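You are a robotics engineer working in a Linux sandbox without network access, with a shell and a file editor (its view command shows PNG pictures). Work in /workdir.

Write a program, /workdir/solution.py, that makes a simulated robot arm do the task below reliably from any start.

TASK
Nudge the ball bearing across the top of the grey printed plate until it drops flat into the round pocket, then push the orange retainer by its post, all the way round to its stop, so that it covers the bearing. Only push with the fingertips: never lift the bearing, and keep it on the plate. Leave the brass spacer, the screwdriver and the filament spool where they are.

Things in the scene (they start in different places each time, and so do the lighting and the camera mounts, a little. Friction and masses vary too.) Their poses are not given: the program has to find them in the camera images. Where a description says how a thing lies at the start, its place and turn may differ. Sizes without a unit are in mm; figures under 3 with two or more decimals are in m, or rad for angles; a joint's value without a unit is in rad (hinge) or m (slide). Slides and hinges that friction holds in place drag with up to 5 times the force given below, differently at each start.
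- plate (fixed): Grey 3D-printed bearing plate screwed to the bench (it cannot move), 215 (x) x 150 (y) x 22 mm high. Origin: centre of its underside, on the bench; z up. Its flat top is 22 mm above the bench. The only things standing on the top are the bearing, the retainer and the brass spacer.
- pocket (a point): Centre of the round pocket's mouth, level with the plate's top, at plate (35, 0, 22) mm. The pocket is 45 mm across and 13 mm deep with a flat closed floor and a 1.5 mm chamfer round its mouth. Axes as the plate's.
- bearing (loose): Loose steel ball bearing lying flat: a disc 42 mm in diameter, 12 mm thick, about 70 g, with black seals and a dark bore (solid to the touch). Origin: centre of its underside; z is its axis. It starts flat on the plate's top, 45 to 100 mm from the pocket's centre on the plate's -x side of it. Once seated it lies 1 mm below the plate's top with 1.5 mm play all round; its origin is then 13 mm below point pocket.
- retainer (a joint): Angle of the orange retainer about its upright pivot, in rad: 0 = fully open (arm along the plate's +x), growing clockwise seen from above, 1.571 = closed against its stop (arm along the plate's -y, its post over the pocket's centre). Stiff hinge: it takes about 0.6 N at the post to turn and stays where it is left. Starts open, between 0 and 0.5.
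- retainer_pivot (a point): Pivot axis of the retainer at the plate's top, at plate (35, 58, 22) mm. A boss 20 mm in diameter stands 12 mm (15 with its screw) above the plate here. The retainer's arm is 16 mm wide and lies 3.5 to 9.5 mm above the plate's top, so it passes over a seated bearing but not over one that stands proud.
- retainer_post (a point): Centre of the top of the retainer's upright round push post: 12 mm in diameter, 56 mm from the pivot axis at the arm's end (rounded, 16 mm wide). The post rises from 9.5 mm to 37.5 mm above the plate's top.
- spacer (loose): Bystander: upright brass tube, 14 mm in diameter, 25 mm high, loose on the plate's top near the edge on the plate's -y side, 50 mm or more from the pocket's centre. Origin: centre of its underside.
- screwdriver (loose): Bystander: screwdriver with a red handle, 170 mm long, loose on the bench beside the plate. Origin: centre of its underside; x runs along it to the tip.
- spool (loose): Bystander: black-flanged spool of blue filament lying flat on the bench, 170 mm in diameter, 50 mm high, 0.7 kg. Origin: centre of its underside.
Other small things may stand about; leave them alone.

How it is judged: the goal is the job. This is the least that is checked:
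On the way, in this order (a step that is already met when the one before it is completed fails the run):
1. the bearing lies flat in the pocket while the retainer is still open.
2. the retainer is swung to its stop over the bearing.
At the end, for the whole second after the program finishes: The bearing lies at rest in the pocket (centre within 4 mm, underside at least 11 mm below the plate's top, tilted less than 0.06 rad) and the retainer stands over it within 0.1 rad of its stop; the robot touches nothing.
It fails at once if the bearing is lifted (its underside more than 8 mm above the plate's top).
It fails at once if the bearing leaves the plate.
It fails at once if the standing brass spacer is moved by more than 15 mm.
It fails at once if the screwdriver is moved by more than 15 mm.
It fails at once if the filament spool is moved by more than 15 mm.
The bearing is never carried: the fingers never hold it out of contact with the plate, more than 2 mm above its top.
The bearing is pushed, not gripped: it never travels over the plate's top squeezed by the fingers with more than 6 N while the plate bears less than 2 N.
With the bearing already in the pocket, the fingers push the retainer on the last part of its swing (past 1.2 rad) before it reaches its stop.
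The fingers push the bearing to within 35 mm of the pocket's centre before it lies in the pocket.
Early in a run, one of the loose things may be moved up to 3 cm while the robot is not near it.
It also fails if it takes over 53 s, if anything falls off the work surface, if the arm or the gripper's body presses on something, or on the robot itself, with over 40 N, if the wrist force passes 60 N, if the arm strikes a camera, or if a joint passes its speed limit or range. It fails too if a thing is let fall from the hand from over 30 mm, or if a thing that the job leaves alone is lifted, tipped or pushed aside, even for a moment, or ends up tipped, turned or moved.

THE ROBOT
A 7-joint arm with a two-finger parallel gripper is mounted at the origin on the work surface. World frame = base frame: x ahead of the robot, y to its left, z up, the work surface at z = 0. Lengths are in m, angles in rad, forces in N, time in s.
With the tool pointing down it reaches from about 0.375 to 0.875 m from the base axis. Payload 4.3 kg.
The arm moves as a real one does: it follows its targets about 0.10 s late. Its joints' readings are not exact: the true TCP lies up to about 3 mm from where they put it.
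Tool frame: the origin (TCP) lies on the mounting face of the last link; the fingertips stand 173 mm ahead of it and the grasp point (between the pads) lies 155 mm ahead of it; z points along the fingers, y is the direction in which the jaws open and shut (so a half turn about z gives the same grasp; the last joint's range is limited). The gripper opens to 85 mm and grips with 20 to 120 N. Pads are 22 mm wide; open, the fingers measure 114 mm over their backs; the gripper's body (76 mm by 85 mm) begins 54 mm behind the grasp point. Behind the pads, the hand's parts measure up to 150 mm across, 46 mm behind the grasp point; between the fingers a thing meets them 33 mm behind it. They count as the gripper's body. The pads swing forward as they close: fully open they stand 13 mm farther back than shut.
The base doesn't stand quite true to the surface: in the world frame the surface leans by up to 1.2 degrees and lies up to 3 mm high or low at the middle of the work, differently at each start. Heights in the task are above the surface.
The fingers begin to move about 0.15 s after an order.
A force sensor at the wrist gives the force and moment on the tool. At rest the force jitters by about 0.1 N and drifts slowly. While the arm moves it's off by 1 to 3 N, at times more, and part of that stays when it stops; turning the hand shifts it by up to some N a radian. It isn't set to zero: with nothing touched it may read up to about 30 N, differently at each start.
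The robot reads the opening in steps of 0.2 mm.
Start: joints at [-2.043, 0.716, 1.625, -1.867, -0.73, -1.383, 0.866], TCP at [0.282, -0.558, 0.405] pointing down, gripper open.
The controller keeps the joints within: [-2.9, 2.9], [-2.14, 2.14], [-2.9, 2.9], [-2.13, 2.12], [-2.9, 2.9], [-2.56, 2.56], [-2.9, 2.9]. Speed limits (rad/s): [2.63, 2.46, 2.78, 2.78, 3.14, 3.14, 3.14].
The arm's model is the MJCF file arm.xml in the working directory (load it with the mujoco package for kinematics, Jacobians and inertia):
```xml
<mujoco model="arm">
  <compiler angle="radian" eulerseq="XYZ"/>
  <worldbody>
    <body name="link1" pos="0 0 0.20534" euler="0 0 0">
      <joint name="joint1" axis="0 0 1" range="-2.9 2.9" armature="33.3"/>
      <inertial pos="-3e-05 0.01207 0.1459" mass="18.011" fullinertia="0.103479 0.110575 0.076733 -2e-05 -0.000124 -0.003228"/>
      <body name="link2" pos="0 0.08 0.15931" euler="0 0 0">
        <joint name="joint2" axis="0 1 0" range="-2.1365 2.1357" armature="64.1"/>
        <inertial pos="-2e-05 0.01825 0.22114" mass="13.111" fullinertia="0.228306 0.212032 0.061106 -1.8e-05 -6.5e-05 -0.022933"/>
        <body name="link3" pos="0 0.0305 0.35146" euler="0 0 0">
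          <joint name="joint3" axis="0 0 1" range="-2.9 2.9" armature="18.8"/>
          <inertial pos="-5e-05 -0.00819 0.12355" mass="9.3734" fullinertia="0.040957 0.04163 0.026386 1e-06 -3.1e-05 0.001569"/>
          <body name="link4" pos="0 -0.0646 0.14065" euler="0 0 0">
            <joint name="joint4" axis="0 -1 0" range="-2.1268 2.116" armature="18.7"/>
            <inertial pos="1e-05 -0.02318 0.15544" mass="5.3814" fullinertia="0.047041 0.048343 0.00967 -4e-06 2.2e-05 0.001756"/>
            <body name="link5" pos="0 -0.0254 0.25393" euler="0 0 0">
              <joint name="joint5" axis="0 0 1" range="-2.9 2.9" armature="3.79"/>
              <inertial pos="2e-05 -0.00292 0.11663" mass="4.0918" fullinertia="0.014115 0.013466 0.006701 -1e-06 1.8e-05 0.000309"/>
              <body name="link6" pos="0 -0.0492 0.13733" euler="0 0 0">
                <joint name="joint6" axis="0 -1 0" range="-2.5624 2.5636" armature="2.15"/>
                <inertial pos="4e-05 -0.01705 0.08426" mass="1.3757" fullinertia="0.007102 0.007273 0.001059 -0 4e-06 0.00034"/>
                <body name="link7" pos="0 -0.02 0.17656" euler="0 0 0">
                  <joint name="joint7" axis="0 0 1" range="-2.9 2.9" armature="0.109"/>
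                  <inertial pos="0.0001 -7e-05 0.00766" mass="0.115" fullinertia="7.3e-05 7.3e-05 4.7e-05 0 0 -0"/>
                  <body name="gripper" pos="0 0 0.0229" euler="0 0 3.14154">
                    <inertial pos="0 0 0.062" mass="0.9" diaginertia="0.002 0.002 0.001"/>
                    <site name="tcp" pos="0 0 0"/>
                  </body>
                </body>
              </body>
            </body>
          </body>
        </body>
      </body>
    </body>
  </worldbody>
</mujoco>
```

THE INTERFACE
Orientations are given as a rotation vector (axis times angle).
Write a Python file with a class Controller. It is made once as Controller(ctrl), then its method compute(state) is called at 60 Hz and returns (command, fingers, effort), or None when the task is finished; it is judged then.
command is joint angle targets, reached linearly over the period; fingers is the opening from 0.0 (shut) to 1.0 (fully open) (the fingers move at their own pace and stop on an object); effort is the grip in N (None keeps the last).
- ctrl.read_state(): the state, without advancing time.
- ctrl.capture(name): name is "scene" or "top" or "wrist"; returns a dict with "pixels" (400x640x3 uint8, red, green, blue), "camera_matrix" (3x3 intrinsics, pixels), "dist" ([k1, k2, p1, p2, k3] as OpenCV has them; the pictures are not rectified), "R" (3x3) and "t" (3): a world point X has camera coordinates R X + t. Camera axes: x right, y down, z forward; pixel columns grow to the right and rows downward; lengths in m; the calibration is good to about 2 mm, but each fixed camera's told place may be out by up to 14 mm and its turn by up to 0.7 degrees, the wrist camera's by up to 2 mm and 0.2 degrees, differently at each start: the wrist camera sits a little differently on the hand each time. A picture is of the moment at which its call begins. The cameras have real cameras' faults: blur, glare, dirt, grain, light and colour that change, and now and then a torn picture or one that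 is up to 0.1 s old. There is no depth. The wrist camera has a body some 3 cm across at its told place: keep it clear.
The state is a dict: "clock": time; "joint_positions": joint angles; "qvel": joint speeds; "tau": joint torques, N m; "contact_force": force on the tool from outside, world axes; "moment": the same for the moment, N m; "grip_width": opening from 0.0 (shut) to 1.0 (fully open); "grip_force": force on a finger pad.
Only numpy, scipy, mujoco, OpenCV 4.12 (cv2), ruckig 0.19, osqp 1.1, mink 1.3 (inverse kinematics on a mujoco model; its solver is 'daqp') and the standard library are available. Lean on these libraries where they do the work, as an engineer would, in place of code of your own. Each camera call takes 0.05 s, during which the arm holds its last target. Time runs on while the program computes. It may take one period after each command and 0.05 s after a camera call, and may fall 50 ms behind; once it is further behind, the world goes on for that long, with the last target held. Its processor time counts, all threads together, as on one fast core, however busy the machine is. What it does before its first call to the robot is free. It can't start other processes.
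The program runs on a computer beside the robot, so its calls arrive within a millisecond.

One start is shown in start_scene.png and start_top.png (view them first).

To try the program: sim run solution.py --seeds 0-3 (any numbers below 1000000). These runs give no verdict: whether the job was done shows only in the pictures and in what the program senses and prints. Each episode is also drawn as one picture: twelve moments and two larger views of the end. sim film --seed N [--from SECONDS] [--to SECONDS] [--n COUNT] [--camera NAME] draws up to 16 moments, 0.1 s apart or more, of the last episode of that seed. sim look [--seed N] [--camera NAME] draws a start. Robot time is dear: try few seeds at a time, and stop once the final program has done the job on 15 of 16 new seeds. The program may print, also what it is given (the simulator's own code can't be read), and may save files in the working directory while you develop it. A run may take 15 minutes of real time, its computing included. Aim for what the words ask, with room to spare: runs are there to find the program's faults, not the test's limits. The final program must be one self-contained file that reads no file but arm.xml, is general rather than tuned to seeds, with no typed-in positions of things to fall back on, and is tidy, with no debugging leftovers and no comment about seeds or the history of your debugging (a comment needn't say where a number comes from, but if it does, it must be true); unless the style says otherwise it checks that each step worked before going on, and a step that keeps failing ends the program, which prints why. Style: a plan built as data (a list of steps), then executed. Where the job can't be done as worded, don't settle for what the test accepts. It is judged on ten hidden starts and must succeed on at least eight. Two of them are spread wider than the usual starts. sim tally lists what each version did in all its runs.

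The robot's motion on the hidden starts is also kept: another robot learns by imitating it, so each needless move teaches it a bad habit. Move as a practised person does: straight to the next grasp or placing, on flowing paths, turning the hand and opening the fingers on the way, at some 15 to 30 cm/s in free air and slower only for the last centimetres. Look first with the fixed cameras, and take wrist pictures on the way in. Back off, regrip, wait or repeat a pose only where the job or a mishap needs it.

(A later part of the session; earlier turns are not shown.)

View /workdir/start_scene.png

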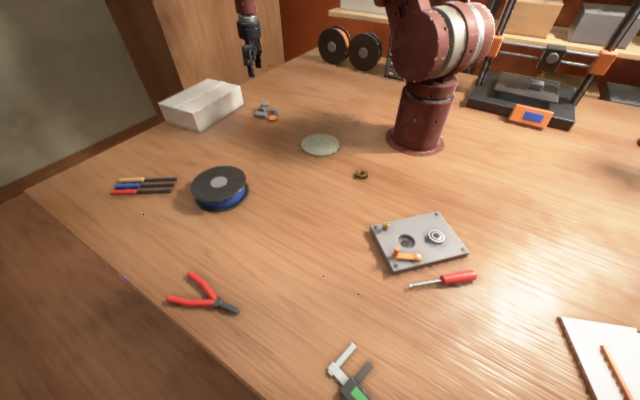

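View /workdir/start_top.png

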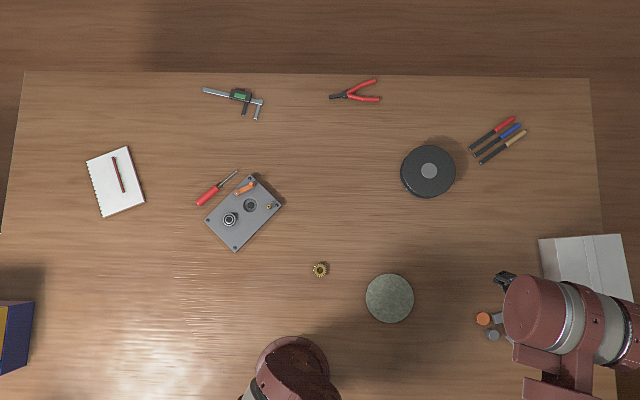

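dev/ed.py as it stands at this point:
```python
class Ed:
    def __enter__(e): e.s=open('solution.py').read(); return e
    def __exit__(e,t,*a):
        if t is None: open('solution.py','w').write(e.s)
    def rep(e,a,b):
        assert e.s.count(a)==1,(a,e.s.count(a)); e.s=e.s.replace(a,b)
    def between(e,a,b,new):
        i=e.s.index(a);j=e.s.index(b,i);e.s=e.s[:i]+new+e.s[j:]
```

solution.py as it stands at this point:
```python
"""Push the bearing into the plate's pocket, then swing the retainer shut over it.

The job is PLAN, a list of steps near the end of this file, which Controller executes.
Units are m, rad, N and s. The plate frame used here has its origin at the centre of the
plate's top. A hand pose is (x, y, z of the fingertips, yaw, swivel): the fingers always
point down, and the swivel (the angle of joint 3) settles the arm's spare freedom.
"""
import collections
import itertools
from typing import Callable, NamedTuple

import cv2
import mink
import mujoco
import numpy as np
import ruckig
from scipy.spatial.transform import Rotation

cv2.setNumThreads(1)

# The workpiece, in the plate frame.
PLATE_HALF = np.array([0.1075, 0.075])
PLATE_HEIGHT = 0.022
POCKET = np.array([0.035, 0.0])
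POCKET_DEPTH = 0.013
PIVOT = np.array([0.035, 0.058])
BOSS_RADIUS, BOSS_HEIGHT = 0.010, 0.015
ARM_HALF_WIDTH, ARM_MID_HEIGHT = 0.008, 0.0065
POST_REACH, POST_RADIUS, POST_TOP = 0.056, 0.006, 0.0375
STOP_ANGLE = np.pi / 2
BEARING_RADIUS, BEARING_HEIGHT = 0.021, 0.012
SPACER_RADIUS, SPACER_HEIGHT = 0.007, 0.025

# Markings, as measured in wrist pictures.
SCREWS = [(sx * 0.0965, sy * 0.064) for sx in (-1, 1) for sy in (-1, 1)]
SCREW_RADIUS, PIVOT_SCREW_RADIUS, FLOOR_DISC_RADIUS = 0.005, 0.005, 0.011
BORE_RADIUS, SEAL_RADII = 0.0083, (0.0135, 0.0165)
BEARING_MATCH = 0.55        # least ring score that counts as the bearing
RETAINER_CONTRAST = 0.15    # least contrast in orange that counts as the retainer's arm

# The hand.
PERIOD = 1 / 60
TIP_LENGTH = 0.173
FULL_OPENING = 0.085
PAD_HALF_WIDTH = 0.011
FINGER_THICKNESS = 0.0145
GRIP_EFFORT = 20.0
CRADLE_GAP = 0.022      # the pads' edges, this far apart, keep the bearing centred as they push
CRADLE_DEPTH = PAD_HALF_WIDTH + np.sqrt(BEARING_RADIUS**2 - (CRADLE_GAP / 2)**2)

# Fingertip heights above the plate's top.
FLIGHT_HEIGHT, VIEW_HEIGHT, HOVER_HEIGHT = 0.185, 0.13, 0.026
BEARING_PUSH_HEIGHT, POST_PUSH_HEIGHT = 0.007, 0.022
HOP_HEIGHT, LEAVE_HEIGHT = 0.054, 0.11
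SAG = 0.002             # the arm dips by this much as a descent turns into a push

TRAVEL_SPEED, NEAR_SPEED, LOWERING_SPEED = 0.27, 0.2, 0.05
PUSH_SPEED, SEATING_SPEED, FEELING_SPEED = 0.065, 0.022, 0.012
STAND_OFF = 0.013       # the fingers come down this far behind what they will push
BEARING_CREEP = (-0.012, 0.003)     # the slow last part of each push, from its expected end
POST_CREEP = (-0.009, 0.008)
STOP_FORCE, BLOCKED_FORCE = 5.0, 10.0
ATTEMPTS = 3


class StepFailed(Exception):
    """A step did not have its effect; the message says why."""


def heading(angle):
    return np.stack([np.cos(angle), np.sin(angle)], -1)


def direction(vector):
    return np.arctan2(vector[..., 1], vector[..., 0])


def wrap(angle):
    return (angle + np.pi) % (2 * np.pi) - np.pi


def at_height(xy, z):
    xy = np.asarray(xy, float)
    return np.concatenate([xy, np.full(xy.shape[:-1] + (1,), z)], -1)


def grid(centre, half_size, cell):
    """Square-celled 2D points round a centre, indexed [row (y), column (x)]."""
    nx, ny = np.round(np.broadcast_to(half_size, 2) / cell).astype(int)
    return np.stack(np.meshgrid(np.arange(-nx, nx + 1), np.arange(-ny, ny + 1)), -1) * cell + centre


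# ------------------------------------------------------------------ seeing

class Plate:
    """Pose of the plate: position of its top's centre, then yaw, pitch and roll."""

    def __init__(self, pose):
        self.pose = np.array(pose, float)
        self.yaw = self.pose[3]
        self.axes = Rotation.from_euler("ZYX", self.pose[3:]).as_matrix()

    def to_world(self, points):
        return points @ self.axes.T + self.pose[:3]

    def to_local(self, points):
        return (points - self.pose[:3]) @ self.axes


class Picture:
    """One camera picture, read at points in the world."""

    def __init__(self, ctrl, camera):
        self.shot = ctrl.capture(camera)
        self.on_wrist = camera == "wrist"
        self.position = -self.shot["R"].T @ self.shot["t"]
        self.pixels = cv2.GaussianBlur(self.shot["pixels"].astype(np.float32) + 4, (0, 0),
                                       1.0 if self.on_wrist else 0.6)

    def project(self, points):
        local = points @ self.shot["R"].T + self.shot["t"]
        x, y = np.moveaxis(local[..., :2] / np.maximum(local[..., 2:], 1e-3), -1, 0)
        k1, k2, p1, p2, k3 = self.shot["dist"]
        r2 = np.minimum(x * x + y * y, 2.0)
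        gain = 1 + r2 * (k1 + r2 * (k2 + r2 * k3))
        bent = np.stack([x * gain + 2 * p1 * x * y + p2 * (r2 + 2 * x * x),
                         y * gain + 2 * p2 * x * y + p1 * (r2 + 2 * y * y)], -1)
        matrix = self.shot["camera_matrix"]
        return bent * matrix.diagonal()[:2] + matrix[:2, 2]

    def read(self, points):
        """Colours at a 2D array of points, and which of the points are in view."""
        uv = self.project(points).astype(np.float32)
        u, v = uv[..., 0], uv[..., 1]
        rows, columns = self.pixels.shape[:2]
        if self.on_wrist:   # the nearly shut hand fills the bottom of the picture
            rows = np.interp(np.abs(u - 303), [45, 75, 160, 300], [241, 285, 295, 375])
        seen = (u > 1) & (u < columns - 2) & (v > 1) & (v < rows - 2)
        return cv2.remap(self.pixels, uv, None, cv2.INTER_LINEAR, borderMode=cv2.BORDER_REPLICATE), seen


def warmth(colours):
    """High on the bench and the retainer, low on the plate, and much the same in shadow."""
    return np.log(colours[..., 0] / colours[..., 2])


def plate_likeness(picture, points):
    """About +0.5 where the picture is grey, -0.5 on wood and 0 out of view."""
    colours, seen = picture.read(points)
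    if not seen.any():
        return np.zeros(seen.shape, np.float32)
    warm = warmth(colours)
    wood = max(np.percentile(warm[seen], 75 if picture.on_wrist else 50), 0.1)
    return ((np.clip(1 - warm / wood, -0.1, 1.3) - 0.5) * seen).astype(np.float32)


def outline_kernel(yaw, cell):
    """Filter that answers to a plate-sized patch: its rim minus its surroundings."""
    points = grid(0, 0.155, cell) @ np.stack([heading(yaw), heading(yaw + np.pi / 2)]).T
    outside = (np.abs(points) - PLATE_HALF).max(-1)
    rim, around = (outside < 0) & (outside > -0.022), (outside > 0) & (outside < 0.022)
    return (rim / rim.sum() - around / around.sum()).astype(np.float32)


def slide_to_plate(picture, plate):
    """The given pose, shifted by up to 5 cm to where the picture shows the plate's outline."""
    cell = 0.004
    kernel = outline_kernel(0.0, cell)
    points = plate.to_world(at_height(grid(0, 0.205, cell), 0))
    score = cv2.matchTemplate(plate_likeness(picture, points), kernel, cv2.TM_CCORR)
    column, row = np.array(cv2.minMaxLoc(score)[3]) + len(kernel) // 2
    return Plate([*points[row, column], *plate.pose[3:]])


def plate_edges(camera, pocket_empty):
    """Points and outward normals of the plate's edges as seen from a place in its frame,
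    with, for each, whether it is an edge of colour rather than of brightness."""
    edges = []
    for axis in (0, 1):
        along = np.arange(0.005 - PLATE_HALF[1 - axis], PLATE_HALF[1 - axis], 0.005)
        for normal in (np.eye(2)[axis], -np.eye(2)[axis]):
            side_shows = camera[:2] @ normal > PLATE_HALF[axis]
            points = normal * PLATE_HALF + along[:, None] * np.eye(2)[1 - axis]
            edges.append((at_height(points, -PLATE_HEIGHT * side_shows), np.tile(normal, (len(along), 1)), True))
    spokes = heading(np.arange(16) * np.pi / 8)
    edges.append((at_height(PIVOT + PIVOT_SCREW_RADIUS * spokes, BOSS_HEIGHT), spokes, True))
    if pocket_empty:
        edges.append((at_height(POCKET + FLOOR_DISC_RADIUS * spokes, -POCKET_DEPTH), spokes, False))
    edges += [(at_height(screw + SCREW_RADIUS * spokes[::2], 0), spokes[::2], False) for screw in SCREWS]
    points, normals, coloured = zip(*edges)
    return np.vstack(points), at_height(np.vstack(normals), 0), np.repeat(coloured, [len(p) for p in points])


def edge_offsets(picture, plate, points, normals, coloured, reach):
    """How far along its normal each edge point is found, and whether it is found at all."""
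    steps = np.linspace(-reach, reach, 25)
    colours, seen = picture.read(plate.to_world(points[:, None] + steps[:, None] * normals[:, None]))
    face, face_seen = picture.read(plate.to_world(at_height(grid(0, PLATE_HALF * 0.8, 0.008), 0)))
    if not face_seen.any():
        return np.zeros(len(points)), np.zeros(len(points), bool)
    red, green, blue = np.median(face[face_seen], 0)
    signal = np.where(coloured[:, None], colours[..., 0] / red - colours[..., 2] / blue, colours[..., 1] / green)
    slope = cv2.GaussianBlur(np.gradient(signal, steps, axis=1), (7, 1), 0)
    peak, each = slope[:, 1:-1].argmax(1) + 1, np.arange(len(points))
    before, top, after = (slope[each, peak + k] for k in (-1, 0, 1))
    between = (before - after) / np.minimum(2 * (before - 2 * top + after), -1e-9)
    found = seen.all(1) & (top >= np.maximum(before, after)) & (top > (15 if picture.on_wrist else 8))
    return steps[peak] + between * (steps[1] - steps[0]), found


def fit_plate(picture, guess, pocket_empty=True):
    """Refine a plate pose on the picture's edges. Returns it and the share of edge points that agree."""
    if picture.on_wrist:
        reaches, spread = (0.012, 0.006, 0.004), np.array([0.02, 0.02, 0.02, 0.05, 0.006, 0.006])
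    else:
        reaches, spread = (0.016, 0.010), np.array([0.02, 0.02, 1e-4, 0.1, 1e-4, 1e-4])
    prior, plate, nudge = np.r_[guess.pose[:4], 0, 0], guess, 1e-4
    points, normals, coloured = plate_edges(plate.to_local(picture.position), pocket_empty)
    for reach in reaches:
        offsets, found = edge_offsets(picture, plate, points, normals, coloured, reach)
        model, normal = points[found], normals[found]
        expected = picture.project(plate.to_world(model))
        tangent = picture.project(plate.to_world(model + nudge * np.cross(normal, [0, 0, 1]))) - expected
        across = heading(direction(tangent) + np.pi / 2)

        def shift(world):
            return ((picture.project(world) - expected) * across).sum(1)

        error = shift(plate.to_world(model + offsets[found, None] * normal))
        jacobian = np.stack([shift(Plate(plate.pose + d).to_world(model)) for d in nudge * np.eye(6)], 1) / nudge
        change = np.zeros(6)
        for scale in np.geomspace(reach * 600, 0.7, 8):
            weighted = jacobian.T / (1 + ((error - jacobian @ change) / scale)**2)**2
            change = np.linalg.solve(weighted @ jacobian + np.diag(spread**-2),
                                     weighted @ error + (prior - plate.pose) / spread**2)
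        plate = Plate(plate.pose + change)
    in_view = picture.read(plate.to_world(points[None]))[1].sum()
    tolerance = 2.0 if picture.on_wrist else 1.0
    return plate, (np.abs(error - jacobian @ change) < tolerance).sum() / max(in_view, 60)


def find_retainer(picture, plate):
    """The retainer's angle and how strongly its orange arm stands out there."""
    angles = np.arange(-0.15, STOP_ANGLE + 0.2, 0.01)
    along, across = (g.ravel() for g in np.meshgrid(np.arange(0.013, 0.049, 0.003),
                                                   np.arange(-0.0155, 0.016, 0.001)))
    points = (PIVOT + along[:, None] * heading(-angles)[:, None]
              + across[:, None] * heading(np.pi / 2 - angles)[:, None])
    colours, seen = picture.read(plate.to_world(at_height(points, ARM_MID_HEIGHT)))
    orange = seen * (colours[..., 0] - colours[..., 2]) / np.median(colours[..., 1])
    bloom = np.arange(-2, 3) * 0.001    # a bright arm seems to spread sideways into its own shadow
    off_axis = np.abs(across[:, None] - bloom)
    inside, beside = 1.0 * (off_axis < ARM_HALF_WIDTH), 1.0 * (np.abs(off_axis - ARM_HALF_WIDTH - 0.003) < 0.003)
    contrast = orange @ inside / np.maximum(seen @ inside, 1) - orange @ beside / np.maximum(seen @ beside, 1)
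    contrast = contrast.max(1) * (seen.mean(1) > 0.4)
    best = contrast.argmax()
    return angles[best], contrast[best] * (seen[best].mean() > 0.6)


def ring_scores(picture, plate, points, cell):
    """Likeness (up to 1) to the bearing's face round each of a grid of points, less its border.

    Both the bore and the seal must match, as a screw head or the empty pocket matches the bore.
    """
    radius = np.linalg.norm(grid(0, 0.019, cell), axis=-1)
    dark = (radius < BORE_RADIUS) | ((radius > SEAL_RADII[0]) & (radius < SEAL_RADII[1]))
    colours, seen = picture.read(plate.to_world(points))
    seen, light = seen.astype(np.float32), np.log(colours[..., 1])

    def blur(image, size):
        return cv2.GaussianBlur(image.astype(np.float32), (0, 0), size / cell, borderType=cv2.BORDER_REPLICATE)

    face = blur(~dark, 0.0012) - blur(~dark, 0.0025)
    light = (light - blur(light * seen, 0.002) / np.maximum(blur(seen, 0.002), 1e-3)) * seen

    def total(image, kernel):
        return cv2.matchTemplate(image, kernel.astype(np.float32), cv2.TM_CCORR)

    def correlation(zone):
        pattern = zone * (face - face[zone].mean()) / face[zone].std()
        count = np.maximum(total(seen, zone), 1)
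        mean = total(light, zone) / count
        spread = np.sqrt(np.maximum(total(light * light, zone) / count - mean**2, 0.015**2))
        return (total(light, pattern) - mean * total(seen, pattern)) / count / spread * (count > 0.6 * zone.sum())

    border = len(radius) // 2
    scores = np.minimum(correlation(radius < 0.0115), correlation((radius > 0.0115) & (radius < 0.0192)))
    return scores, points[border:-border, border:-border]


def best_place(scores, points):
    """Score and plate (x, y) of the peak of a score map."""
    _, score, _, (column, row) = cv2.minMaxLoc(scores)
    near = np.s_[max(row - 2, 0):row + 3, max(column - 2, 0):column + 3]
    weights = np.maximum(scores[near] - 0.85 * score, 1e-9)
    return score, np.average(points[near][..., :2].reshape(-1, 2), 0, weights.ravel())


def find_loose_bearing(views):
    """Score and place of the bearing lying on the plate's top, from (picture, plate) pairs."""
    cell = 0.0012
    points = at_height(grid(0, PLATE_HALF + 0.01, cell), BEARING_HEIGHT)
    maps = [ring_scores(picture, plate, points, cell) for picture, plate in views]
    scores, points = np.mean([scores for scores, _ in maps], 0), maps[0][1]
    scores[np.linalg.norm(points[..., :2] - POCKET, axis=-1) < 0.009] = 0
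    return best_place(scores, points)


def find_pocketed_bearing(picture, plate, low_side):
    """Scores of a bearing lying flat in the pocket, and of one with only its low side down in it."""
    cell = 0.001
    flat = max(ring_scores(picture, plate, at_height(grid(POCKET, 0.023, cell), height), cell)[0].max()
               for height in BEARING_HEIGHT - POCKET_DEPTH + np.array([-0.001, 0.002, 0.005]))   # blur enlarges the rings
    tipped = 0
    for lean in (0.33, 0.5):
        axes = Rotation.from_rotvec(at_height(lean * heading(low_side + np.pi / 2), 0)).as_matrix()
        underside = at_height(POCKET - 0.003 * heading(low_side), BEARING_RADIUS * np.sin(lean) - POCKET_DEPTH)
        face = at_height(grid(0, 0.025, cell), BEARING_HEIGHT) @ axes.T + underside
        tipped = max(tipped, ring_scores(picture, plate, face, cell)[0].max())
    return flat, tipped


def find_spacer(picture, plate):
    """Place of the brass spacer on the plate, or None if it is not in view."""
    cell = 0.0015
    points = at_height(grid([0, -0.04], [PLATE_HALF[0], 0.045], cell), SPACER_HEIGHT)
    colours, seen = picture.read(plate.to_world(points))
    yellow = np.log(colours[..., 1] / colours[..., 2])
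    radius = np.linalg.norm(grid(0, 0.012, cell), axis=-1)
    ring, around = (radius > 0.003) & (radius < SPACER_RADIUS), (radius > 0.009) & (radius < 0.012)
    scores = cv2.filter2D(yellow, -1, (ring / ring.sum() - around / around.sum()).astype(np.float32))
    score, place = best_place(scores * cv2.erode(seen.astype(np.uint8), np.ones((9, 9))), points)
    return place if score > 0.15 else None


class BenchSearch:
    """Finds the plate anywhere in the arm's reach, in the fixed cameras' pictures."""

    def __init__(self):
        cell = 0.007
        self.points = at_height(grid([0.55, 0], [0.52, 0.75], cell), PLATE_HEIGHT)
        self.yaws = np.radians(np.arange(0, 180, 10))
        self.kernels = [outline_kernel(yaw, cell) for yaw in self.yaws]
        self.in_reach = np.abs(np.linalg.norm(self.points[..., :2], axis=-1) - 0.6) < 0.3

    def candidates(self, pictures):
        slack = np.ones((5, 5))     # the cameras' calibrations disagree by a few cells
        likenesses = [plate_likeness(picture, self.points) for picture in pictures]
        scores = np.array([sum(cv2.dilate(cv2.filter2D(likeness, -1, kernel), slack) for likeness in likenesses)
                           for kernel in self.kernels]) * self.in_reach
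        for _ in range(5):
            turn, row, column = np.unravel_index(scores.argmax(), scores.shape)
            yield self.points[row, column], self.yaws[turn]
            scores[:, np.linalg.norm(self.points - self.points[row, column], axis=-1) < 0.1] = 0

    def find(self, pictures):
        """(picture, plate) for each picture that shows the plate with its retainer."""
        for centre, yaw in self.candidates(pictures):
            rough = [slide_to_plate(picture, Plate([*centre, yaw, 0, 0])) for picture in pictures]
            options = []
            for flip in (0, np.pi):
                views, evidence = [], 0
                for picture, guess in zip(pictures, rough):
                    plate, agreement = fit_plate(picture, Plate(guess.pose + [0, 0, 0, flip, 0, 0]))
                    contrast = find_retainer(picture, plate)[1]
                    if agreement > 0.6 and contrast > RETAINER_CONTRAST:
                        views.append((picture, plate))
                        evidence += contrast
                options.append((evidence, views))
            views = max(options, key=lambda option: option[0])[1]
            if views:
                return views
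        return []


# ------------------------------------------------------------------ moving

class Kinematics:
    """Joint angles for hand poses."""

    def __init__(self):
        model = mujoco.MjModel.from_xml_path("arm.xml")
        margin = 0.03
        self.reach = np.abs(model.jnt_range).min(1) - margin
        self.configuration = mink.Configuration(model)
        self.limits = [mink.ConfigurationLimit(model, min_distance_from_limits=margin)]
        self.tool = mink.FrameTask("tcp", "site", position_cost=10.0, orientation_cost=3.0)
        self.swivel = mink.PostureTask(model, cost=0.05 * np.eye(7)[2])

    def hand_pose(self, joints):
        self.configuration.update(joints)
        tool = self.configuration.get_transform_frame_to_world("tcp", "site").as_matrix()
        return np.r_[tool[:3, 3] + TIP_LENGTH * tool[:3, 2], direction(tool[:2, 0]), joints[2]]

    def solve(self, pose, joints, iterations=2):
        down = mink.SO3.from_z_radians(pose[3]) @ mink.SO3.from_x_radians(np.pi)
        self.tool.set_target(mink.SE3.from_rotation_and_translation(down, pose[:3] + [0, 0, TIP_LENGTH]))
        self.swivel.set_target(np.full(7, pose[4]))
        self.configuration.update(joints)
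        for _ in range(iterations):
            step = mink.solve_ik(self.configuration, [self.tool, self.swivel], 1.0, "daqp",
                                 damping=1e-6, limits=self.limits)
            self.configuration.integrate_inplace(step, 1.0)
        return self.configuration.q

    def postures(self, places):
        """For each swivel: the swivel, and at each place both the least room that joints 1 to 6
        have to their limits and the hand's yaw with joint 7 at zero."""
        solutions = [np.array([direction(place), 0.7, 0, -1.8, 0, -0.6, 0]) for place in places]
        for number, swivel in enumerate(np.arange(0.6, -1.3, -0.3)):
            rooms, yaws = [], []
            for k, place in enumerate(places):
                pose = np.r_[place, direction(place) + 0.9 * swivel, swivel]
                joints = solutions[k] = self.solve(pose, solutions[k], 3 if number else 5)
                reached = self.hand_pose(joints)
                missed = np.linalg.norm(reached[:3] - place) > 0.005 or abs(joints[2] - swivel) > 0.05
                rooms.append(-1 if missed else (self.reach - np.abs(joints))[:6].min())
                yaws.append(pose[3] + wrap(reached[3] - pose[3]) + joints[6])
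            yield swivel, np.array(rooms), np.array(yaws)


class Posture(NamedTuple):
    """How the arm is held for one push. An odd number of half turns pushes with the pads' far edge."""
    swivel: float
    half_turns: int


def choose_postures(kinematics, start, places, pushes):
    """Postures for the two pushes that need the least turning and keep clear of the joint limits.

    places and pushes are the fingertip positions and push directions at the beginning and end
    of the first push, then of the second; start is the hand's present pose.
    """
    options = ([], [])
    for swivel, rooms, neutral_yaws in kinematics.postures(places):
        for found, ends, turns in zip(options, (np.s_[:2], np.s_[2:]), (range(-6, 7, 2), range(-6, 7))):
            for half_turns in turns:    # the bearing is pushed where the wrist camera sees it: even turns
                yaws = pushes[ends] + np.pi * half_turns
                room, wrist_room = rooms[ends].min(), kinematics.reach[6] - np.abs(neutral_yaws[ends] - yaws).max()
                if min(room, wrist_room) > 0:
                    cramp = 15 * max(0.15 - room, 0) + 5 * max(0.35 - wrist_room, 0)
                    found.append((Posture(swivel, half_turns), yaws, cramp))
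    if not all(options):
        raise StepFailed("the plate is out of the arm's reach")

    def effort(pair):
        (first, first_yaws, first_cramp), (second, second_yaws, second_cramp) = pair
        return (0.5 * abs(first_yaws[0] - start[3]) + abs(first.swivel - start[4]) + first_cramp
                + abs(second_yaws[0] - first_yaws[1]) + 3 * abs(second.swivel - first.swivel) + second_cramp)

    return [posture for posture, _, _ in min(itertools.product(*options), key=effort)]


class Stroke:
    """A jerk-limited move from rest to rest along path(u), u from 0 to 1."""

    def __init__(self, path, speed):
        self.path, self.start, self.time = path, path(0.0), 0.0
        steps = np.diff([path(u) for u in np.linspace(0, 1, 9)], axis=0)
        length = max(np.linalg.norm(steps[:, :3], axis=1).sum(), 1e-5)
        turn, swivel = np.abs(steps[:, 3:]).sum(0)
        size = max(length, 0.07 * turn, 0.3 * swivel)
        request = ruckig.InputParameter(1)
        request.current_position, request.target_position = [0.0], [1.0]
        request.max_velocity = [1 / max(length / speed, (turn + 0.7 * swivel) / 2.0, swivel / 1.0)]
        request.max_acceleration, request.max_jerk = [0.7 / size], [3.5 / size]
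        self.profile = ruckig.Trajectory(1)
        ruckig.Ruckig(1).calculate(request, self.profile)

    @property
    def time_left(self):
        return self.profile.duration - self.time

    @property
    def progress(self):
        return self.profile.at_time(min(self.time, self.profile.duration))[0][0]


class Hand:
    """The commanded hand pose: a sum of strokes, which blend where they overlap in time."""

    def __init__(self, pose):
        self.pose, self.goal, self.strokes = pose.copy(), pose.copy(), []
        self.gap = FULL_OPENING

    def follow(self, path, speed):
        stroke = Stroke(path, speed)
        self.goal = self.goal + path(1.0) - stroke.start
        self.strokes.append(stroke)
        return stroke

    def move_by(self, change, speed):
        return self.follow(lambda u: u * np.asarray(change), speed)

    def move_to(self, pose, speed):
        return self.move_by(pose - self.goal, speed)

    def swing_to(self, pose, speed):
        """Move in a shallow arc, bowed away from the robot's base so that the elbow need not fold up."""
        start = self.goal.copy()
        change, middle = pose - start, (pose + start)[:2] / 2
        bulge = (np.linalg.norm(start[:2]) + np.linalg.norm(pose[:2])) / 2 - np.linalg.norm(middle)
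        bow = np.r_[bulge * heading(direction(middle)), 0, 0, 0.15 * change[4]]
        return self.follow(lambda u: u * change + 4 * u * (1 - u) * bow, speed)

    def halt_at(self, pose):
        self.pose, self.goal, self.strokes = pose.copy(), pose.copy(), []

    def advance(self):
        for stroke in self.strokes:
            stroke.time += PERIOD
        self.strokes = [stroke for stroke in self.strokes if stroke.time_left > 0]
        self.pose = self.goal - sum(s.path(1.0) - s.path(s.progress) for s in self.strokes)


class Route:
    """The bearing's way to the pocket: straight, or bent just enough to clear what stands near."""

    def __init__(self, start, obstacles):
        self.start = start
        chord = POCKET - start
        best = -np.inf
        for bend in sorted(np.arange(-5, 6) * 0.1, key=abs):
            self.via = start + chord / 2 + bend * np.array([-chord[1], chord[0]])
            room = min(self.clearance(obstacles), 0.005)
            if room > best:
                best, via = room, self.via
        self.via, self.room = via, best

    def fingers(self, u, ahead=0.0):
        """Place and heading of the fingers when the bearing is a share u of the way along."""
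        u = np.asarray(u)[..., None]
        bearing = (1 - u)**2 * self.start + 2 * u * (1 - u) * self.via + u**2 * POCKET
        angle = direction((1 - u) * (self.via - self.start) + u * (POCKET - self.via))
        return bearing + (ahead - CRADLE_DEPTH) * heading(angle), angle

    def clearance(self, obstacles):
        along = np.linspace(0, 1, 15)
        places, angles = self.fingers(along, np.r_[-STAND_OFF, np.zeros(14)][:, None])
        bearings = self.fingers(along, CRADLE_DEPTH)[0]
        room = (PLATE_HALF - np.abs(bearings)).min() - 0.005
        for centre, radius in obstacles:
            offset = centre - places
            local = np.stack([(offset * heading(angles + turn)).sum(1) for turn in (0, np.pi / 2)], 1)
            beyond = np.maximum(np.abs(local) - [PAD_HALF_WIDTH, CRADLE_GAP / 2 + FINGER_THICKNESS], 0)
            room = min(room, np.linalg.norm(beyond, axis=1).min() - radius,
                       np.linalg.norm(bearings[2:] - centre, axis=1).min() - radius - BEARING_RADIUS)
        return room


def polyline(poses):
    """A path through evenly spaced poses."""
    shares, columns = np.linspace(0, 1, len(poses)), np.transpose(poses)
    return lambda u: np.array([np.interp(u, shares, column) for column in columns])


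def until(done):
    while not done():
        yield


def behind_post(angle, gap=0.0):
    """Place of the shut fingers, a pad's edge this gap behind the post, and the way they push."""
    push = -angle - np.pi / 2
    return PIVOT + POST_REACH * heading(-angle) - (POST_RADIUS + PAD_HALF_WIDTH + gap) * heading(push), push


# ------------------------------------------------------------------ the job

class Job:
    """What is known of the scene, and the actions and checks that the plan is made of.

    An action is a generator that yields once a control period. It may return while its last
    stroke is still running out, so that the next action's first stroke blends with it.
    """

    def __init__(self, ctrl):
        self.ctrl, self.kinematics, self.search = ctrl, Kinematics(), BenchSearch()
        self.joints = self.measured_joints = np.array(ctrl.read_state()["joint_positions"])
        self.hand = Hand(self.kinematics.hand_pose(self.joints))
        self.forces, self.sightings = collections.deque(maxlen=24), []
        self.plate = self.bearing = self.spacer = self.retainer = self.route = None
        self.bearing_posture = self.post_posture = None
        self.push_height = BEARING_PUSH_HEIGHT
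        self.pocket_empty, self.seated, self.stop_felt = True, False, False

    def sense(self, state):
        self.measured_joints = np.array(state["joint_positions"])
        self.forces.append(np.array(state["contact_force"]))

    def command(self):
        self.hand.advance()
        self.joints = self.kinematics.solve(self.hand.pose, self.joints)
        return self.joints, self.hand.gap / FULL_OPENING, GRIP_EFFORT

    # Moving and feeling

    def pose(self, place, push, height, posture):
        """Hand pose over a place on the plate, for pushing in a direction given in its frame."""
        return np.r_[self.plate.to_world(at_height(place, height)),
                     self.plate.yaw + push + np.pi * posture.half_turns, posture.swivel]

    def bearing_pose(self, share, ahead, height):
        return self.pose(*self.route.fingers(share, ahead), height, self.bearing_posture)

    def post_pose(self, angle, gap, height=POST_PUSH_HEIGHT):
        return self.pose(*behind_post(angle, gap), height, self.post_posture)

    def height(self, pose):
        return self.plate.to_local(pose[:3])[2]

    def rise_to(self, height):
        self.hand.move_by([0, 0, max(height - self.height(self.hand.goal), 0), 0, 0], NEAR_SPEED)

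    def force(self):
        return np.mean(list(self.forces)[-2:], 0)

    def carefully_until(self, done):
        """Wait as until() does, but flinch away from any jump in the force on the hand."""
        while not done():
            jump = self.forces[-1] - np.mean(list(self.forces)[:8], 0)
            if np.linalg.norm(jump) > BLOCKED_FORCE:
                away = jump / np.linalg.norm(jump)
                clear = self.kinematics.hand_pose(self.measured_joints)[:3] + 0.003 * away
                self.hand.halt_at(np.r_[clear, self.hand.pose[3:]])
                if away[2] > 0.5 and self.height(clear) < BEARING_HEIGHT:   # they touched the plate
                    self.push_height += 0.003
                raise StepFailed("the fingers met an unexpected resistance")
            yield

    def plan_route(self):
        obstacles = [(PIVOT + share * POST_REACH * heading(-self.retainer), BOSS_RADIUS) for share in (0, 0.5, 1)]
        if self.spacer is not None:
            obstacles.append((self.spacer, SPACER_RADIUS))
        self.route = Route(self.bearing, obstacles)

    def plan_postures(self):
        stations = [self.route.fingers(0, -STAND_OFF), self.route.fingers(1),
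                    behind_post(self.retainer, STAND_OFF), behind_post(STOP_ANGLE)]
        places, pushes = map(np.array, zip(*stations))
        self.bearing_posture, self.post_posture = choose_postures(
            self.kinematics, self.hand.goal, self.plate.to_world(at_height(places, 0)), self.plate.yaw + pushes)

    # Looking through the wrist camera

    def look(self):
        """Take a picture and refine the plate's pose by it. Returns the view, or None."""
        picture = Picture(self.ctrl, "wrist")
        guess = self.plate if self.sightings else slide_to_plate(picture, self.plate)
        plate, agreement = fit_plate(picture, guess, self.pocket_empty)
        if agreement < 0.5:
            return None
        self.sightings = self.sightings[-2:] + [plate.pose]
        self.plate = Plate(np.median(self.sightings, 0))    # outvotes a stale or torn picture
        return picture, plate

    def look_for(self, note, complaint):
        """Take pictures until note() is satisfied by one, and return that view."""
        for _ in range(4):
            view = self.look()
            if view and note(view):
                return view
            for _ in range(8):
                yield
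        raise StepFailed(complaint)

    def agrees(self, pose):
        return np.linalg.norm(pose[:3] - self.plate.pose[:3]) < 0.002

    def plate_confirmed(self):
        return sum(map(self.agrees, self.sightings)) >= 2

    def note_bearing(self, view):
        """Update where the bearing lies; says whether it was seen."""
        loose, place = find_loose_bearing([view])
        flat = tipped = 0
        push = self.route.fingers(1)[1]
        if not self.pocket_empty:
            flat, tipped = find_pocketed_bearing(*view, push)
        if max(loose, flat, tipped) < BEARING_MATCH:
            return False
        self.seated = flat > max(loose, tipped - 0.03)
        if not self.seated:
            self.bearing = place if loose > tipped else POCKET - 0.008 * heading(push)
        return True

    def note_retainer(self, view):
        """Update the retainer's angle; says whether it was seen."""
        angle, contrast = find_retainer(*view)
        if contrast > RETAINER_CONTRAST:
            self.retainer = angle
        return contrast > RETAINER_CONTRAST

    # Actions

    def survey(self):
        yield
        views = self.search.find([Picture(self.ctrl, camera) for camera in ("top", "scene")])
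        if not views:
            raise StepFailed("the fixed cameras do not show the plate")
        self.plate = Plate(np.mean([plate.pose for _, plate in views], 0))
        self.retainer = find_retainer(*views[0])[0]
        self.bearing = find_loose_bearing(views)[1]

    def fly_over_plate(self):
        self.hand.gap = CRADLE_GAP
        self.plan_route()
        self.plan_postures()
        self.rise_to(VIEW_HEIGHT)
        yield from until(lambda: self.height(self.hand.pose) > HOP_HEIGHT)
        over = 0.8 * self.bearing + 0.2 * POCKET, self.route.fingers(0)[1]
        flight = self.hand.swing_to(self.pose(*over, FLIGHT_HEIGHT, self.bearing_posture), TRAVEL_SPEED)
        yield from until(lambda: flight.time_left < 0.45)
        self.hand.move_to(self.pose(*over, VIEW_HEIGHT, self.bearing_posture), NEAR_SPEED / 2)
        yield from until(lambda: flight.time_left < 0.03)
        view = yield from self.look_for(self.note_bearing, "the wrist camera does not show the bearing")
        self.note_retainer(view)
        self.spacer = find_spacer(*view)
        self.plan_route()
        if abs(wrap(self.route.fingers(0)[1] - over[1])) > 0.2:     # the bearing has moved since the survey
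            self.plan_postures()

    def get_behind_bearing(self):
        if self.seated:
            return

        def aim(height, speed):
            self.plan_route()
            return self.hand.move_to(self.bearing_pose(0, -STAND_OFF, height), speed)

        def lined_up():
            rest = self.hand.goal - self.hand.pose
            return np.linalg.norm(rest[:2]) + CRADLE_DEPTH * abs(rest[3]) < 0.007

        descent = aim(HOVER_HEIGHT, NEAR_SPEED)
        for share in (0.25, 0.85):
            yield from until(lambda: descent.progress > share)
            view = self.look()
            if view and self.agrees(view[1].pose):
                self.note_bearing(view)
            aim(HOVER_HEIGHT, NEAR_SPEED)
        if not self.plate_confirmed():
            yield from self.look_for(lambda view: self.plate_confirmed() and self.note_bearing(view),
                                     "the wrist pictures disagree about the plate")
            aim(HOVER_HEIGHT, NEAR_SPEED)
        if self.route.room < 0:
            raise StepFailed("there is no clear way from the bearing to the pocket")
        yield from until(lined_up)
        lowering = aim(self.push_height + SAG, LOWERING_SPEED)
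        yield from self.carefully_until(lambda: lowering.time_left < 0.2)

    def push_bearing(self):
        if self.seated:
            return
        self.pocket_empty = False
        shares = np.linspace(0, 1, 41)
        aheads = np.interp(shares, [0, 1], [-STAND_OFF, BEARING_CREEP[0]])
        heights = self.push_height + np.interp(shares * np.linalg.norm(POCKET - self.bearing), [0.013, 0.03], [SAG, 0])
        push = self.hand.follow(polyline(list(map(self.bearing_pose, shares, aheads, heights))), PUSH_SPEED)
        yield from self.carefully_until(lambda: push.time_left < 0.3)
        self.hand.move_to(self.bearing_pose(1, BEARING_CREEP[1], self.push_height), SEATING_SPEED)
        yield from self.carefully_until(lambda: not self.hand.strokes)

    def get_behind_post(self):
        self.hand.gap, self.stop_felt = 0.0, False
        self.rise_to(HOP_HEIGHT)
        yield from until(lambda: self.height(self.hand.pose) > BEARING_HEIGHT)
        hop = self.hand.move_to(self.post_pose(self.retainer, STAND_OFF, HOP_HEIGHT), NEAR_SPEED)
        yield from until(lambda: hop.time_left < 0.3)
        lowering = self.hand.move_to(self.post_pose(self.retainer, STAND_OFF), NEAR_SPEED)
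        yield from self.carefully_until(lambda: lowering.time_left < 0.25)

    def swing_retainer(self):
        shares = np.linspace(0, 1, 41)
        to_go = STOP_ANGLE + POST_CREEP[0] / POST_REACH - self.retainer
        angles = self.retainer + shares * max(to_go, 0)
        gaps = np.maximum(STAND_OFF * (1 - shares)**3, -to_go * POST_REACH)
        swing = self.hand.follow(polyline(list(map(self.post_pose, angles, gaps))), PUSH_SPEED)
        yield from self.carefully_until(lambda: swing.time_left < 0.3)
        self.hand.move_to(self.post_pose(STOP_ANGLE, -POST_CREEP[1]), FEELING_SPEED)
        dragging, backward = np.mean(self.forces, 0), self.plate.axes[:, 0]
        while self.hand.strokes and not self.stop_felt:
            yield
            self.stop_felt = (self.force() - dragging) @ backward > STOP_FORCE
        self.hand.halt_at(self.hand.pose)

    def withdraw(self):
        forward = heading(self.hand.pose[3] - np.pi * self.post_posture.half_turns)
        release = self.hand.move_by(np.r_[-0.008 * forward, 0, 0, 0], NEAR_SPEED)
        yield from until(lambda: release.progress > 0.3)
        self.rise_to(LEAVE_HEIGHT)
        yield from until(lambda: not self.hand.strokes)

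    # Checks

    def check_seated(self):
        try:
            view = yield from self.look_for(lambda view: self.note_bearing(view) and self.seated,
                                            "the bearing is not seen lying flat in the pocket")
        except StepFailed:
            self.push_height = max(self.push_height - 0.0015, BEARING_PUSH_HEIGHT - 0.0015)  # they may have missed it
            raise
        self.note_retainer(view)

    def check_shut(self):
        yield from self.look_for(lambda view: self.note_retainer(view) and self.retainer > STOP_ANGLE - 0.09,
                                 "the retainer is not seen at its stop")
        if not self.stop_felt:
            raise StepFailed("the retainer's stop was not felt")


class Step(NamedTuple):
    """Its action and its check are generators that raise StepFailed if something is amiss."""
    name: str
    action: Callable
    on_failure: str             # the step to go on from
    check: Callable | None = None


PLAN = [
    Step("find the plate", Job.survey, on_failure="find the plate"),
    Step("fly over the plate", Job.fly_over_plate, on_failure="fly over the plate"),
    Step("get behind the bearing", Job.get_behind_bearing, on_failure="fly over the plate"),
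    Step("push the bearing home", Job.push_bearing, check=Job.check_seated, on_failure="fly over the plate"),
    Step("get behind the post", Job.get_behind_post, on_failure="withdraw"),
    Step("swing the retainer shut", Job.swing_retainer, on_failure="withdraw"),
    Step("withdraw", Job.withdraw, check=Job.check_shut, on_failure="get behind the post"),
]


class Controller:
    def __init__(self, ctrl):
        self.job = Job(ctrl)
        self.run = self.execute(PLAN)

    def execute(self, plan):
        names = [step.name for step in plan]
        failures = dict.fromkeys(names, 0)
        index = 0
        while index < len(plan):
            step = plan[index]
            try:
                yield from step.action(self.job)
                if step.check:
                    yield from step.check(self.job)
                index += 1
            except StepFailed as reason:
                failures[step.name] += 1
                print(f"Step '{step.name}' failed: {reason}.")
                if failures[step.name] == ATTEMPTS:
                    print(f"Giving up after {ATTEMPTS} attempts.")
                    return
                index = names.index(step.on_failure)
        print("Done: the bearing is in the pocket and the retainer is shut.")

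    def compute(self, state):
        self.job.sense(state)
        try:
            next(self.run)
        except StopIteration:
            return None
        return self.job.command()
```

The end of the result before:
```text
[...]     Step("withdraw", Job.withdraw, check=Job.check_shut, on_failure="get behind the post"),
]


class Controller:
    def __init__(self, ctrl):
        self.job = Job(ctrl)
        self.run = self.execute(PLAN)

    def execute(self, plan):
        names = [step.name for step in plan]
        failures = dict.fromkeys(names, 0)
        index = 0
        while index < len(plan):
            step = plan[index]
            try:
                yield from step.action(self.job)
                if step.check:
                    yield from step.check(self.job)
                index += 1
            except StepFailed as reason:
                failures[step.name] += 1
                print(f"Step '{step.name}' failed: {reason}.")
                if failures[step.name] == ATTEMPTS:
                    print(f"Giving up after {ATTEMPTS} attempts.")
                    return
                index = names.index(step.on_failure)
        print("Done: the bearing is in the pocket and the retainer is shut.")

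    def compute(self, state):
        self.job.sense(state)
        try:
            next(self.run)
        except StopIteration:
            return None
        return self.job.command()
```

```bash
cd /workdir; python3 - <<'E'
import sys;sys.path.insert(0,'dev')
from ed import Ed
with Ed() as e:
  e.rep("HOP_HEIGHT, LEAVE_HEIGHT = 0.054, 0.11","HOP_HEIGHT, LEAVE_HEIGHT = POST_TOP + 0.016, 0.125")
  e.rep("""    score, place = best_place(scores * cv2.erode(seen.astype(np.uint8), np.ones((9, 9))), points)
""","""    possible = cv2.erode(seen.astype(np.uint8), np.ones((9, 9))) * (np.abs(points[..., :2]) < PLATE_HALF - 0.005).all(-1)
    score, place = best_place(scores * possible, points)
""")
  e.rep("""    possible = cv2.erode(seen.astype(np.uint8), np.ones((9, 9))) * (np.abs(points[..., :2]) < PLATE_HALF - 0.005).all(-1)
    score, place = best_place(scores * possible, points)
""","""    in_view = cv2.erode(seen.astype(np.uint8), np.ones((9, 9)))
    on_plate = (np.abs(points[..., :2]) < PLATE_HALF - 0.005).all(-1)
    score, place = best_place(scores * in_view * on_plate, points)
""")
  e.rep("        self.hand.gap = CRADLE_GAP\n","        self.hand.gap, self.sightings = CRADLE_GAP, []\n")
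  e.rep("""        heights = self.push_height + np.interp(shares * np.linalg.norm(POCKET - self.bearing), [0.013, 0.03], [SAG, 0])
""","""        travelled = shares * np.linalg.norm(POCKET - self.bearing)
        heights = self.push_height + np.interp(travelled, [STAND_OFF, 0.03], [SAG, 0])
""")
  e.rep("""        except StepFailed:
            self.push_height = max(self.push_height - 0.0015, BEARING_PUSH_HEIGHT - 0.0015)  # they may have missed it
""","""        except StepFailed:      # the fingers may have passed over it: push a little lower next time
            self.push_height = max(self.push_height, BEARING_PUSH_HEIGHT) - 0.0015
""")
  e.rep("""        self.pocket_empty, self.seated, self.stop_felt = True, False, False
""","""        self.pocket_empty = True    # known to be so until the first push
        self.seated = self.stop_felt = False
""")
  e.rep("# the slow last part of each push, from its expected end","# slow last part of each push, measured from its expected end")
  e.rep('''"""High on the bench and the retainer, low on the plate, and much the same in shadow."""''','''"""High on the bench, low on the plate, and much the same in shadow."""''')
E
sed -n 305,555p solution.py; awk 'length>120' solution.py; python3 dev/sweep.py 2 6
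```

```text
    scores[np.linalg.norm(points[..., :2] - POCKET, axis=-1) < 0.009] = 0
    return best_place(scores, points)


def find_pocketed_bearing(picture, plate, low_side):
    """Scores of a bearing lying flat in the pocket, and of one with only its low side down in it."""
    cell = 0.001
    flat = max(ring_scores(picture, plate, at_height(grid(POCKET, 0.023, cell), height), cell)[0].max()
               for height in BEARING_HEIGHT - POCKET_DEPTH + np.array([-0.001, 0.002, 0.005]))   # blur enlarges the rings
    tipped = 0
    for lean in (0.33, 0.5):
        axes = Rotation.from_rotvec(at_height(lean * heading(low_side + np.pi / 2), 0)).as_matrix()
        underside = at_height(POCKET - 0.003 * heading(low_side), BEARING_RADIUS * np.sin(lean) - POCKET_DEPTH)
        face = at_height(grid(0, 0.025, cell), BEARING_HEIGHT) @ axes.T + underside
        tipped = max(tipped, ring_scores(picture, plate, face, cell)[0].max())
    return flat, tipped


def find_spacer(picture, plate):
    """Place of the brass spacer on the plate, or None if it is not in view."""
    cell = 0.0015
    points = at_height(grid([0, -0.04], [PLATE_HALF[0], 0.045], cell), SPACER_HEIGHT)
    colours, seen = picture.read(plate.to_world(points))
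    yellow = np.log(colours[..., 1] / colours[..., 2])
    radius = np.linalg.norm(grid(0, 0.012, cell), axis=-1)
    ring, around = (radius > 0.003) & (radius < SPACER_RADIUS), (radius > 0.009) & (radius < 0.012)
    scores = cv2.filter2D(yellow, -1, (ring / ring.sum() - around / around.sum()).astype(np.float32))
    in_view = cv2.erode(seen.astype(np.uint8), np.ones((9, 9)))
    on_plate = (np.abs(points[..., :2]) < PLATE_HALF - 0.005).all(-1)
    score, place = best_place(scores * in_view * on_plate, points)
    return place if score > 0.15 else None


class BenchSearch:
    """Finds the plate anywhere in the arm's reach, in the fixed cameras' pictures."""

    def __init__(self):
        cell = 0.007
        self.points = at_height(grid([0.55, 0], [0.52, 0.75], cell), PLATE_HEIGHT)
        self.yaws = np.radians(np.arange(0, 180, 10))
        self.kernels = [outline_kernel(yaw, cell) for yaw in self.yaws]
        self.in_reach = np.abs(np.linalg.norm(self.points[..., :2], axis=-1) - 0.6) < 0.3

    def candidates(self, pictures):
        slack = np.ones((5, 5))     # the cameras' calibrations disagree by a few cells
        likenesses = [plate_likeness(picture, self.points) for picture in pictures]
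        scores = np.array([sum(cv2.dilate(cv2.filter2D(likeness, -1, kernel), slack) for likeness in likenesses)
                           for kernel in self.kernels]) * self.in_reach
        for _ in range(5):
            turn, row, column = np.unravel_index(scores.argmax(), scores.shape)
            yield self.points[row, column], self.yaws[turn]
            scores[:, np.linalg.norm(self.points - self.points[row, column], axis=-1) < 0.1] = 0

    def find(self, pictures):
        """(picture, plate) for each picture that shows the plate with its retainer."""
        for centre, yaw in self.candidates(pictures):
            rough = [slide_to_plate(picture, Plate([*centre, yaw, 0, 0])) for picture in pictures]
            options = []
            for flip in (0, np.pi):
                views, evidence = [], 0
                for picture, guess in zip(pictures, rough):
                    plate, agreement = fit_plate(picture, Plate(guess.pose + [0, 0, 0, flip, 0, 0]))
                    contrast = find_retainer(picture, plate)[1]
                    if agreement > 0.6 and contrast > RETAINER_CONTRAST:
                        views.append((picture, plate))
                        evidence += contrast
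                options.append((evidence, views))
            views = max(options, key=lambda option: option[0])[1]
            if views:
                return views
        return []


# ------------------------------------------------------------------ moving

class Kinematics:
    """Joint angles for hand poses."""

    def __init__(self):
        model = mujoco.MjModel.from_xml_path("arm.xml")
        margin = 0.03
        self.reach = np.abs(model.jnt_range).min(1) - margin
        self.configuration = mink.Configuration(model)
        self.limits = [mink.ConfigurationLimit(model, min_distance_from_limits=margin)]
        self.tool = mink.FrameTask("tcp", "site", position_cost=10.0, orientation_cost=3.0)
        self.swivel = mink.PostureTask(model, cost=0.05 * np.eye(7)[2])

    def hand_pose(self, joints):
        self.configuration.update(joints)
        tool = self.configuration.get_transform_frame_to_world("tcp", "site").as_matrix()
        return np.r_[tool[:3, 3] + TIP_LENGTH * tool[:3, 2], direction(tool[:2, 0]), joints[2]]

    def solve(self, pose, joints, iterations=2):
        down = mink.SO3.from_z_radians(pose[3]) @ mink.SO3.from_x_radians(np.pi)
        self.tool.set_target(mink.SE3.from_rotation_and_translation(down, pose[:3] + [0, 0, TIP_LENGTH]))
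        self.swivel.set_target(np.full(7, pose[4]))
        self.configuration.update(joints)
        for _ in range(iterations):
            step = mink.solve_ik(self.configuration, [self.tool, self.swivel], 1.0, "daqp",
                                 damping=1e-6, limits=self.limits)
            self.configuration.integrate_inplace(step, 1.0)
        return self.configuration.q

    def postures(self, places):
        """For each swivel: the swivel, and at each place both the least room that joints 1 to 6
        have to their limits and the hand's yaw with joint 7 at zero."""
        solutions = [np.array([direction(place), 0.7, 0, -1.8, 0, -0.6, 0]) for place in places]
        for number, swivel in enumerate(np.arange(0.6, -1.3, -0.3)):
            rooms, yaws = [], []
            for k, place in enumerate(places):
                pose = np.r_[place, direction(place) + 0.9 * swivel, swivel]
                joints = solutions[k] = self.solve(pose, solutions[k], 3 if number else 5)
                reached = self.hand_pose(joints)
                missed = np.linalg.norm(reached[:3] - place) > 0.005 or abs(joints[2] - swivel) > 0.05
                rooms.append(-1 if missed else (self.reach - np.abs(joints))[:6].min())
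                yaws.append(pose[3] + wrap(reached[3] - pose[3]) + joints[6])
            yield swivel, np.array(rooms), np.array(yaws)


class Posture(NamedTuple):
    """How the arm is held for one push. An odd number of half turns pushes with the pads' far edge."""
    swivel: float
    half_turns: int


def choose_postures(kinematics, start, places, pushes):
    """Postures for the two pushes that need the least turning and keep clear of the joint limits.

    places and pushes are the fingertip positions and push directions at the beginning and end
    of the first push, then of the second; start is the hand's present pose.
    """
    options = ([], [])
    for swivel, rooms, neutral_yaws in kinematics.postures(places):
        for found, ends, turns in zip(options, (np.s_[:2], np.s_[2:]), (range(-6, 7, 2), range(-6, 7))):
            for half_turns in turns:    # the bearing is pushed where the wrist camera sees it: even turns
                yaws = pushes[ends] + np.pi * half_turns
                room, wrist_room = rooms[ends].min(), kinematics.reach[6] - np.abs(neutral_yaws[ends] - yaws).max()
                if min(room, wrist_room) > 0:
                    cramp = 15 * max(0.15 - room, 0) + 5 * max(0.35 - wrist_room, 0)
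                    found.append((Posture(swivel, half_turns), yaws, cramp))
    if not all(options):
        raise StepFailed("the plate is out of the arm's reach")

    def effort(pair):
        (first, first_yaws, first_cramp), (second, second_yaws, second_cramp) = pair
        return (0.5 * abs(first_yaws[0] - start[3]) + abs(first.swivel - start[4]) + first_cramp
                + abs(second_yaws[0] - first_yaws[1]) + 3 * abs(second.swivel - first.swivel) + second_cramp)

    return [posture for posture, _, _ in min(itertools.product(*options), key=effort)]


class Stroke:
    """A jerk-limited move from rest to rest along path(u), u from 0 to 1."""

    def __init__(self, path, speed):
        self.path, self.start, self.time = path, path(0.0), 0.0
        steps = np.diff([path(u) for u in np.linspace(0, 1, 9)], axis=0)
        length = max(np.linalg.norm(steps[:, :3], axis=1).sum(), 1e-5)
        turn, swivel = np.abs(steps[:, 3:]).sum(0)
        size = max(length, 0.07 * turn, 0.3 * swivel)
        request = ruckig.InputParameter(1)
        request.current_position, request.target_position = [0.0], [1.0]
        request.max_velocity = [1 / max(length / speed, (turn + 0.7 * swivel) / 2.0, swivel / 1.0)]
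        request.max_acceleration, request.max_jerk = [0.7 / size], [3.5 / size]
        self.profile = ruckig.Trajectory(1)
        ruckig.Ruckig(1).calculate(request, self.profile)

    @property
    def time_left(self):
        return self.profile.duration - self.time

    @property
    def progress(self):
        return self.profile.at_time(min(self.time, self.profile.duration))[0][0]


class Hand:
    """The commanded hand pose: a sum of strokes, which blend where they overlap in time."""

    def __init__(self, pose):
        self.pose, self.goal, self.strokes = pose.copy(), pose.copy(), []
        self.gap = FULL_OPENING

    def follow(self, path, speed):
        stroke = Stroke(path, speed)
        self.goal = self.goal + path(1.0) - stroke.start
        self.strokes.append(stroke)
        return stroke

    def move_by(self, change, speed):
        return self.follow(lambda u: u * np.asarray(change), speed)

    def move_to(self, pose, speed):
        return self.move_by(pose - self.goal, speed)

    def swing_to(self, pose, speed):
        """Move in a shallow arc, bowed away from the robot's base so that the elbow need not fold up."""
        start = self.goal.copy()
        change, middle = pose - start, (pose + start)[:2] / 2
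        bulge = (np.linalg.norm(start[:2]) + np.linalg.norm(pose[:2])) / 2 - np.linalg.norm(middle)
        bow = np.r_[bulge * heading(direction(middle)), 0, 0, 0.15 * change[4]]
        return self.follow(lambda u: u * change + 4 * u * (1 - u) * bow, speed)

    def halt_at(self, pose):
        self.pose, self.goal, self.strokes = pose.copy(), pose.copy(), []

    def advance(self):
        for stroke in self.strokes:
            stroke.time += PERIOD
        self.strokes = [stroke for stroke in self.strokes if stroke.time_left > 0]
        self.pose = self.goal - sum(s.path(1.0) - s.path(s.progress) for s in self.strokes)


class Route:
    """The bearing's way to the pocket: straight, or bent just enough to clear what stands near."""

    def __init__(self, start, obstacles):
        self.start = start
        chord = POCKET - start
        best = -np.inf
        for bend in sorted(np.arange(-5, 6) * 0.1, key=abs):
            self.via = start + chord / 2 + bend * np.array([-chord[1], chord[0]])
            room = min(self.clearance(obstacles), 0.005)
            if room > best:
                best, via = room, self.via
        self.via, self.room = via, best

    def fingers(self, u, ahead=0.0):
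        """Place and heading of the fingers when the bearing is a share u of the way along."""
        u = np.asarray(u)[..., None]
        bearing = (1 - u)**2 * self.start + 2 * u * (1 - u) * self.via + u**2 * POCKET
        angle = direction((1 - u) * (self.via - self.start) + u * (POCKET - self.via))
        return bearing + (ahead - CRADLE_DEPTH) * heading(angle), angle

    def clearance(self, obstacles):
        along = np.linspace(0, 1, 15)
        places, angles = self.fingers(along, np.r_[-STAND_OFF, np.zeros(14)][:, None])
        bearings = self.fingers(along, CRADLE_DEPTH)[0]
        room = (PLATE_HALF - np.abs(bearings)).min() - 0.005
        for centre, radius in obstacles:
            offset = centre - places
            local = np.stack([(offset * heading(angles + turn)).sum(1) for turn in (0, np.pi / 2)], 1)
            beyond = np.maximum(np.abs(local) - [PAD_HALF_WIDTH, CRADLE_GAP / 2 + FINGER_THICKNESS], 0)
            room = min(room, np.linalg.norm(beyond, axis=1).min() - radius,
                       np.linalg.norm(bearings[2:] - centre, axis=1).min() - radius - BEARING_RADIUS)
        return room


def polyline(poses):
    """A path through evenly spaced poses."""
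    shares, columns = np.linspace(0, 1, len(poses)), np.transpose(poses)
               for height in BEARING_HEIGHT - POCKET_DEPTH + np.array([-0.001, 0.002, 0.005]))   # blur enlarges the rings
[ 0.51 -0.07]  293 [ 0. -2.] [ 0. -1.] T 11.4 v 0.66 acc 9.7 room 0.09 err 0.0 mm yaw 0.00 sw 0.00 postclr 12.4
[0.56 0.1 ]  152 [-1.2 -2. ] [-1.2  0. ] T 14.0 v 0.67 acc 10.3 room 0.05 err 0.0 mm yaw 0.00 sw 0.00 postclr 12.8
[0.53 0.03]  320 [-0.3 -2. ] [-0.3 -1. ] T 12.4 v 0.63 acc 9.4 room 0.19 err 0.0 mm yaw 0.00 sw 0.00 postclr 12.4
[ 0.46 -0.15]   72 [-0.6  0. ] [-0.6  0. ] T 12.6 v 0.70 acc 11.4 room 0.15 err 0.0 mm yaw 0.00 sw 0.00 postclr 12.6
[0.58 0.07]  310 [-0.3 -2. ] [-0.3 -1. ] T 11.8 v 0.36 acc 6.5 room 0.22 err 0.0 mm yaw 0.00 sw 0.00 postclr 12.4
[ 0.63 -0.05]  188 [0.3 0. ] [0.3 0. ] T 11.3 v 0.58 acc 8.4 room 0.16 err 0.0 mm yaw 0.00 sw 0.00 postclr 12.4
```

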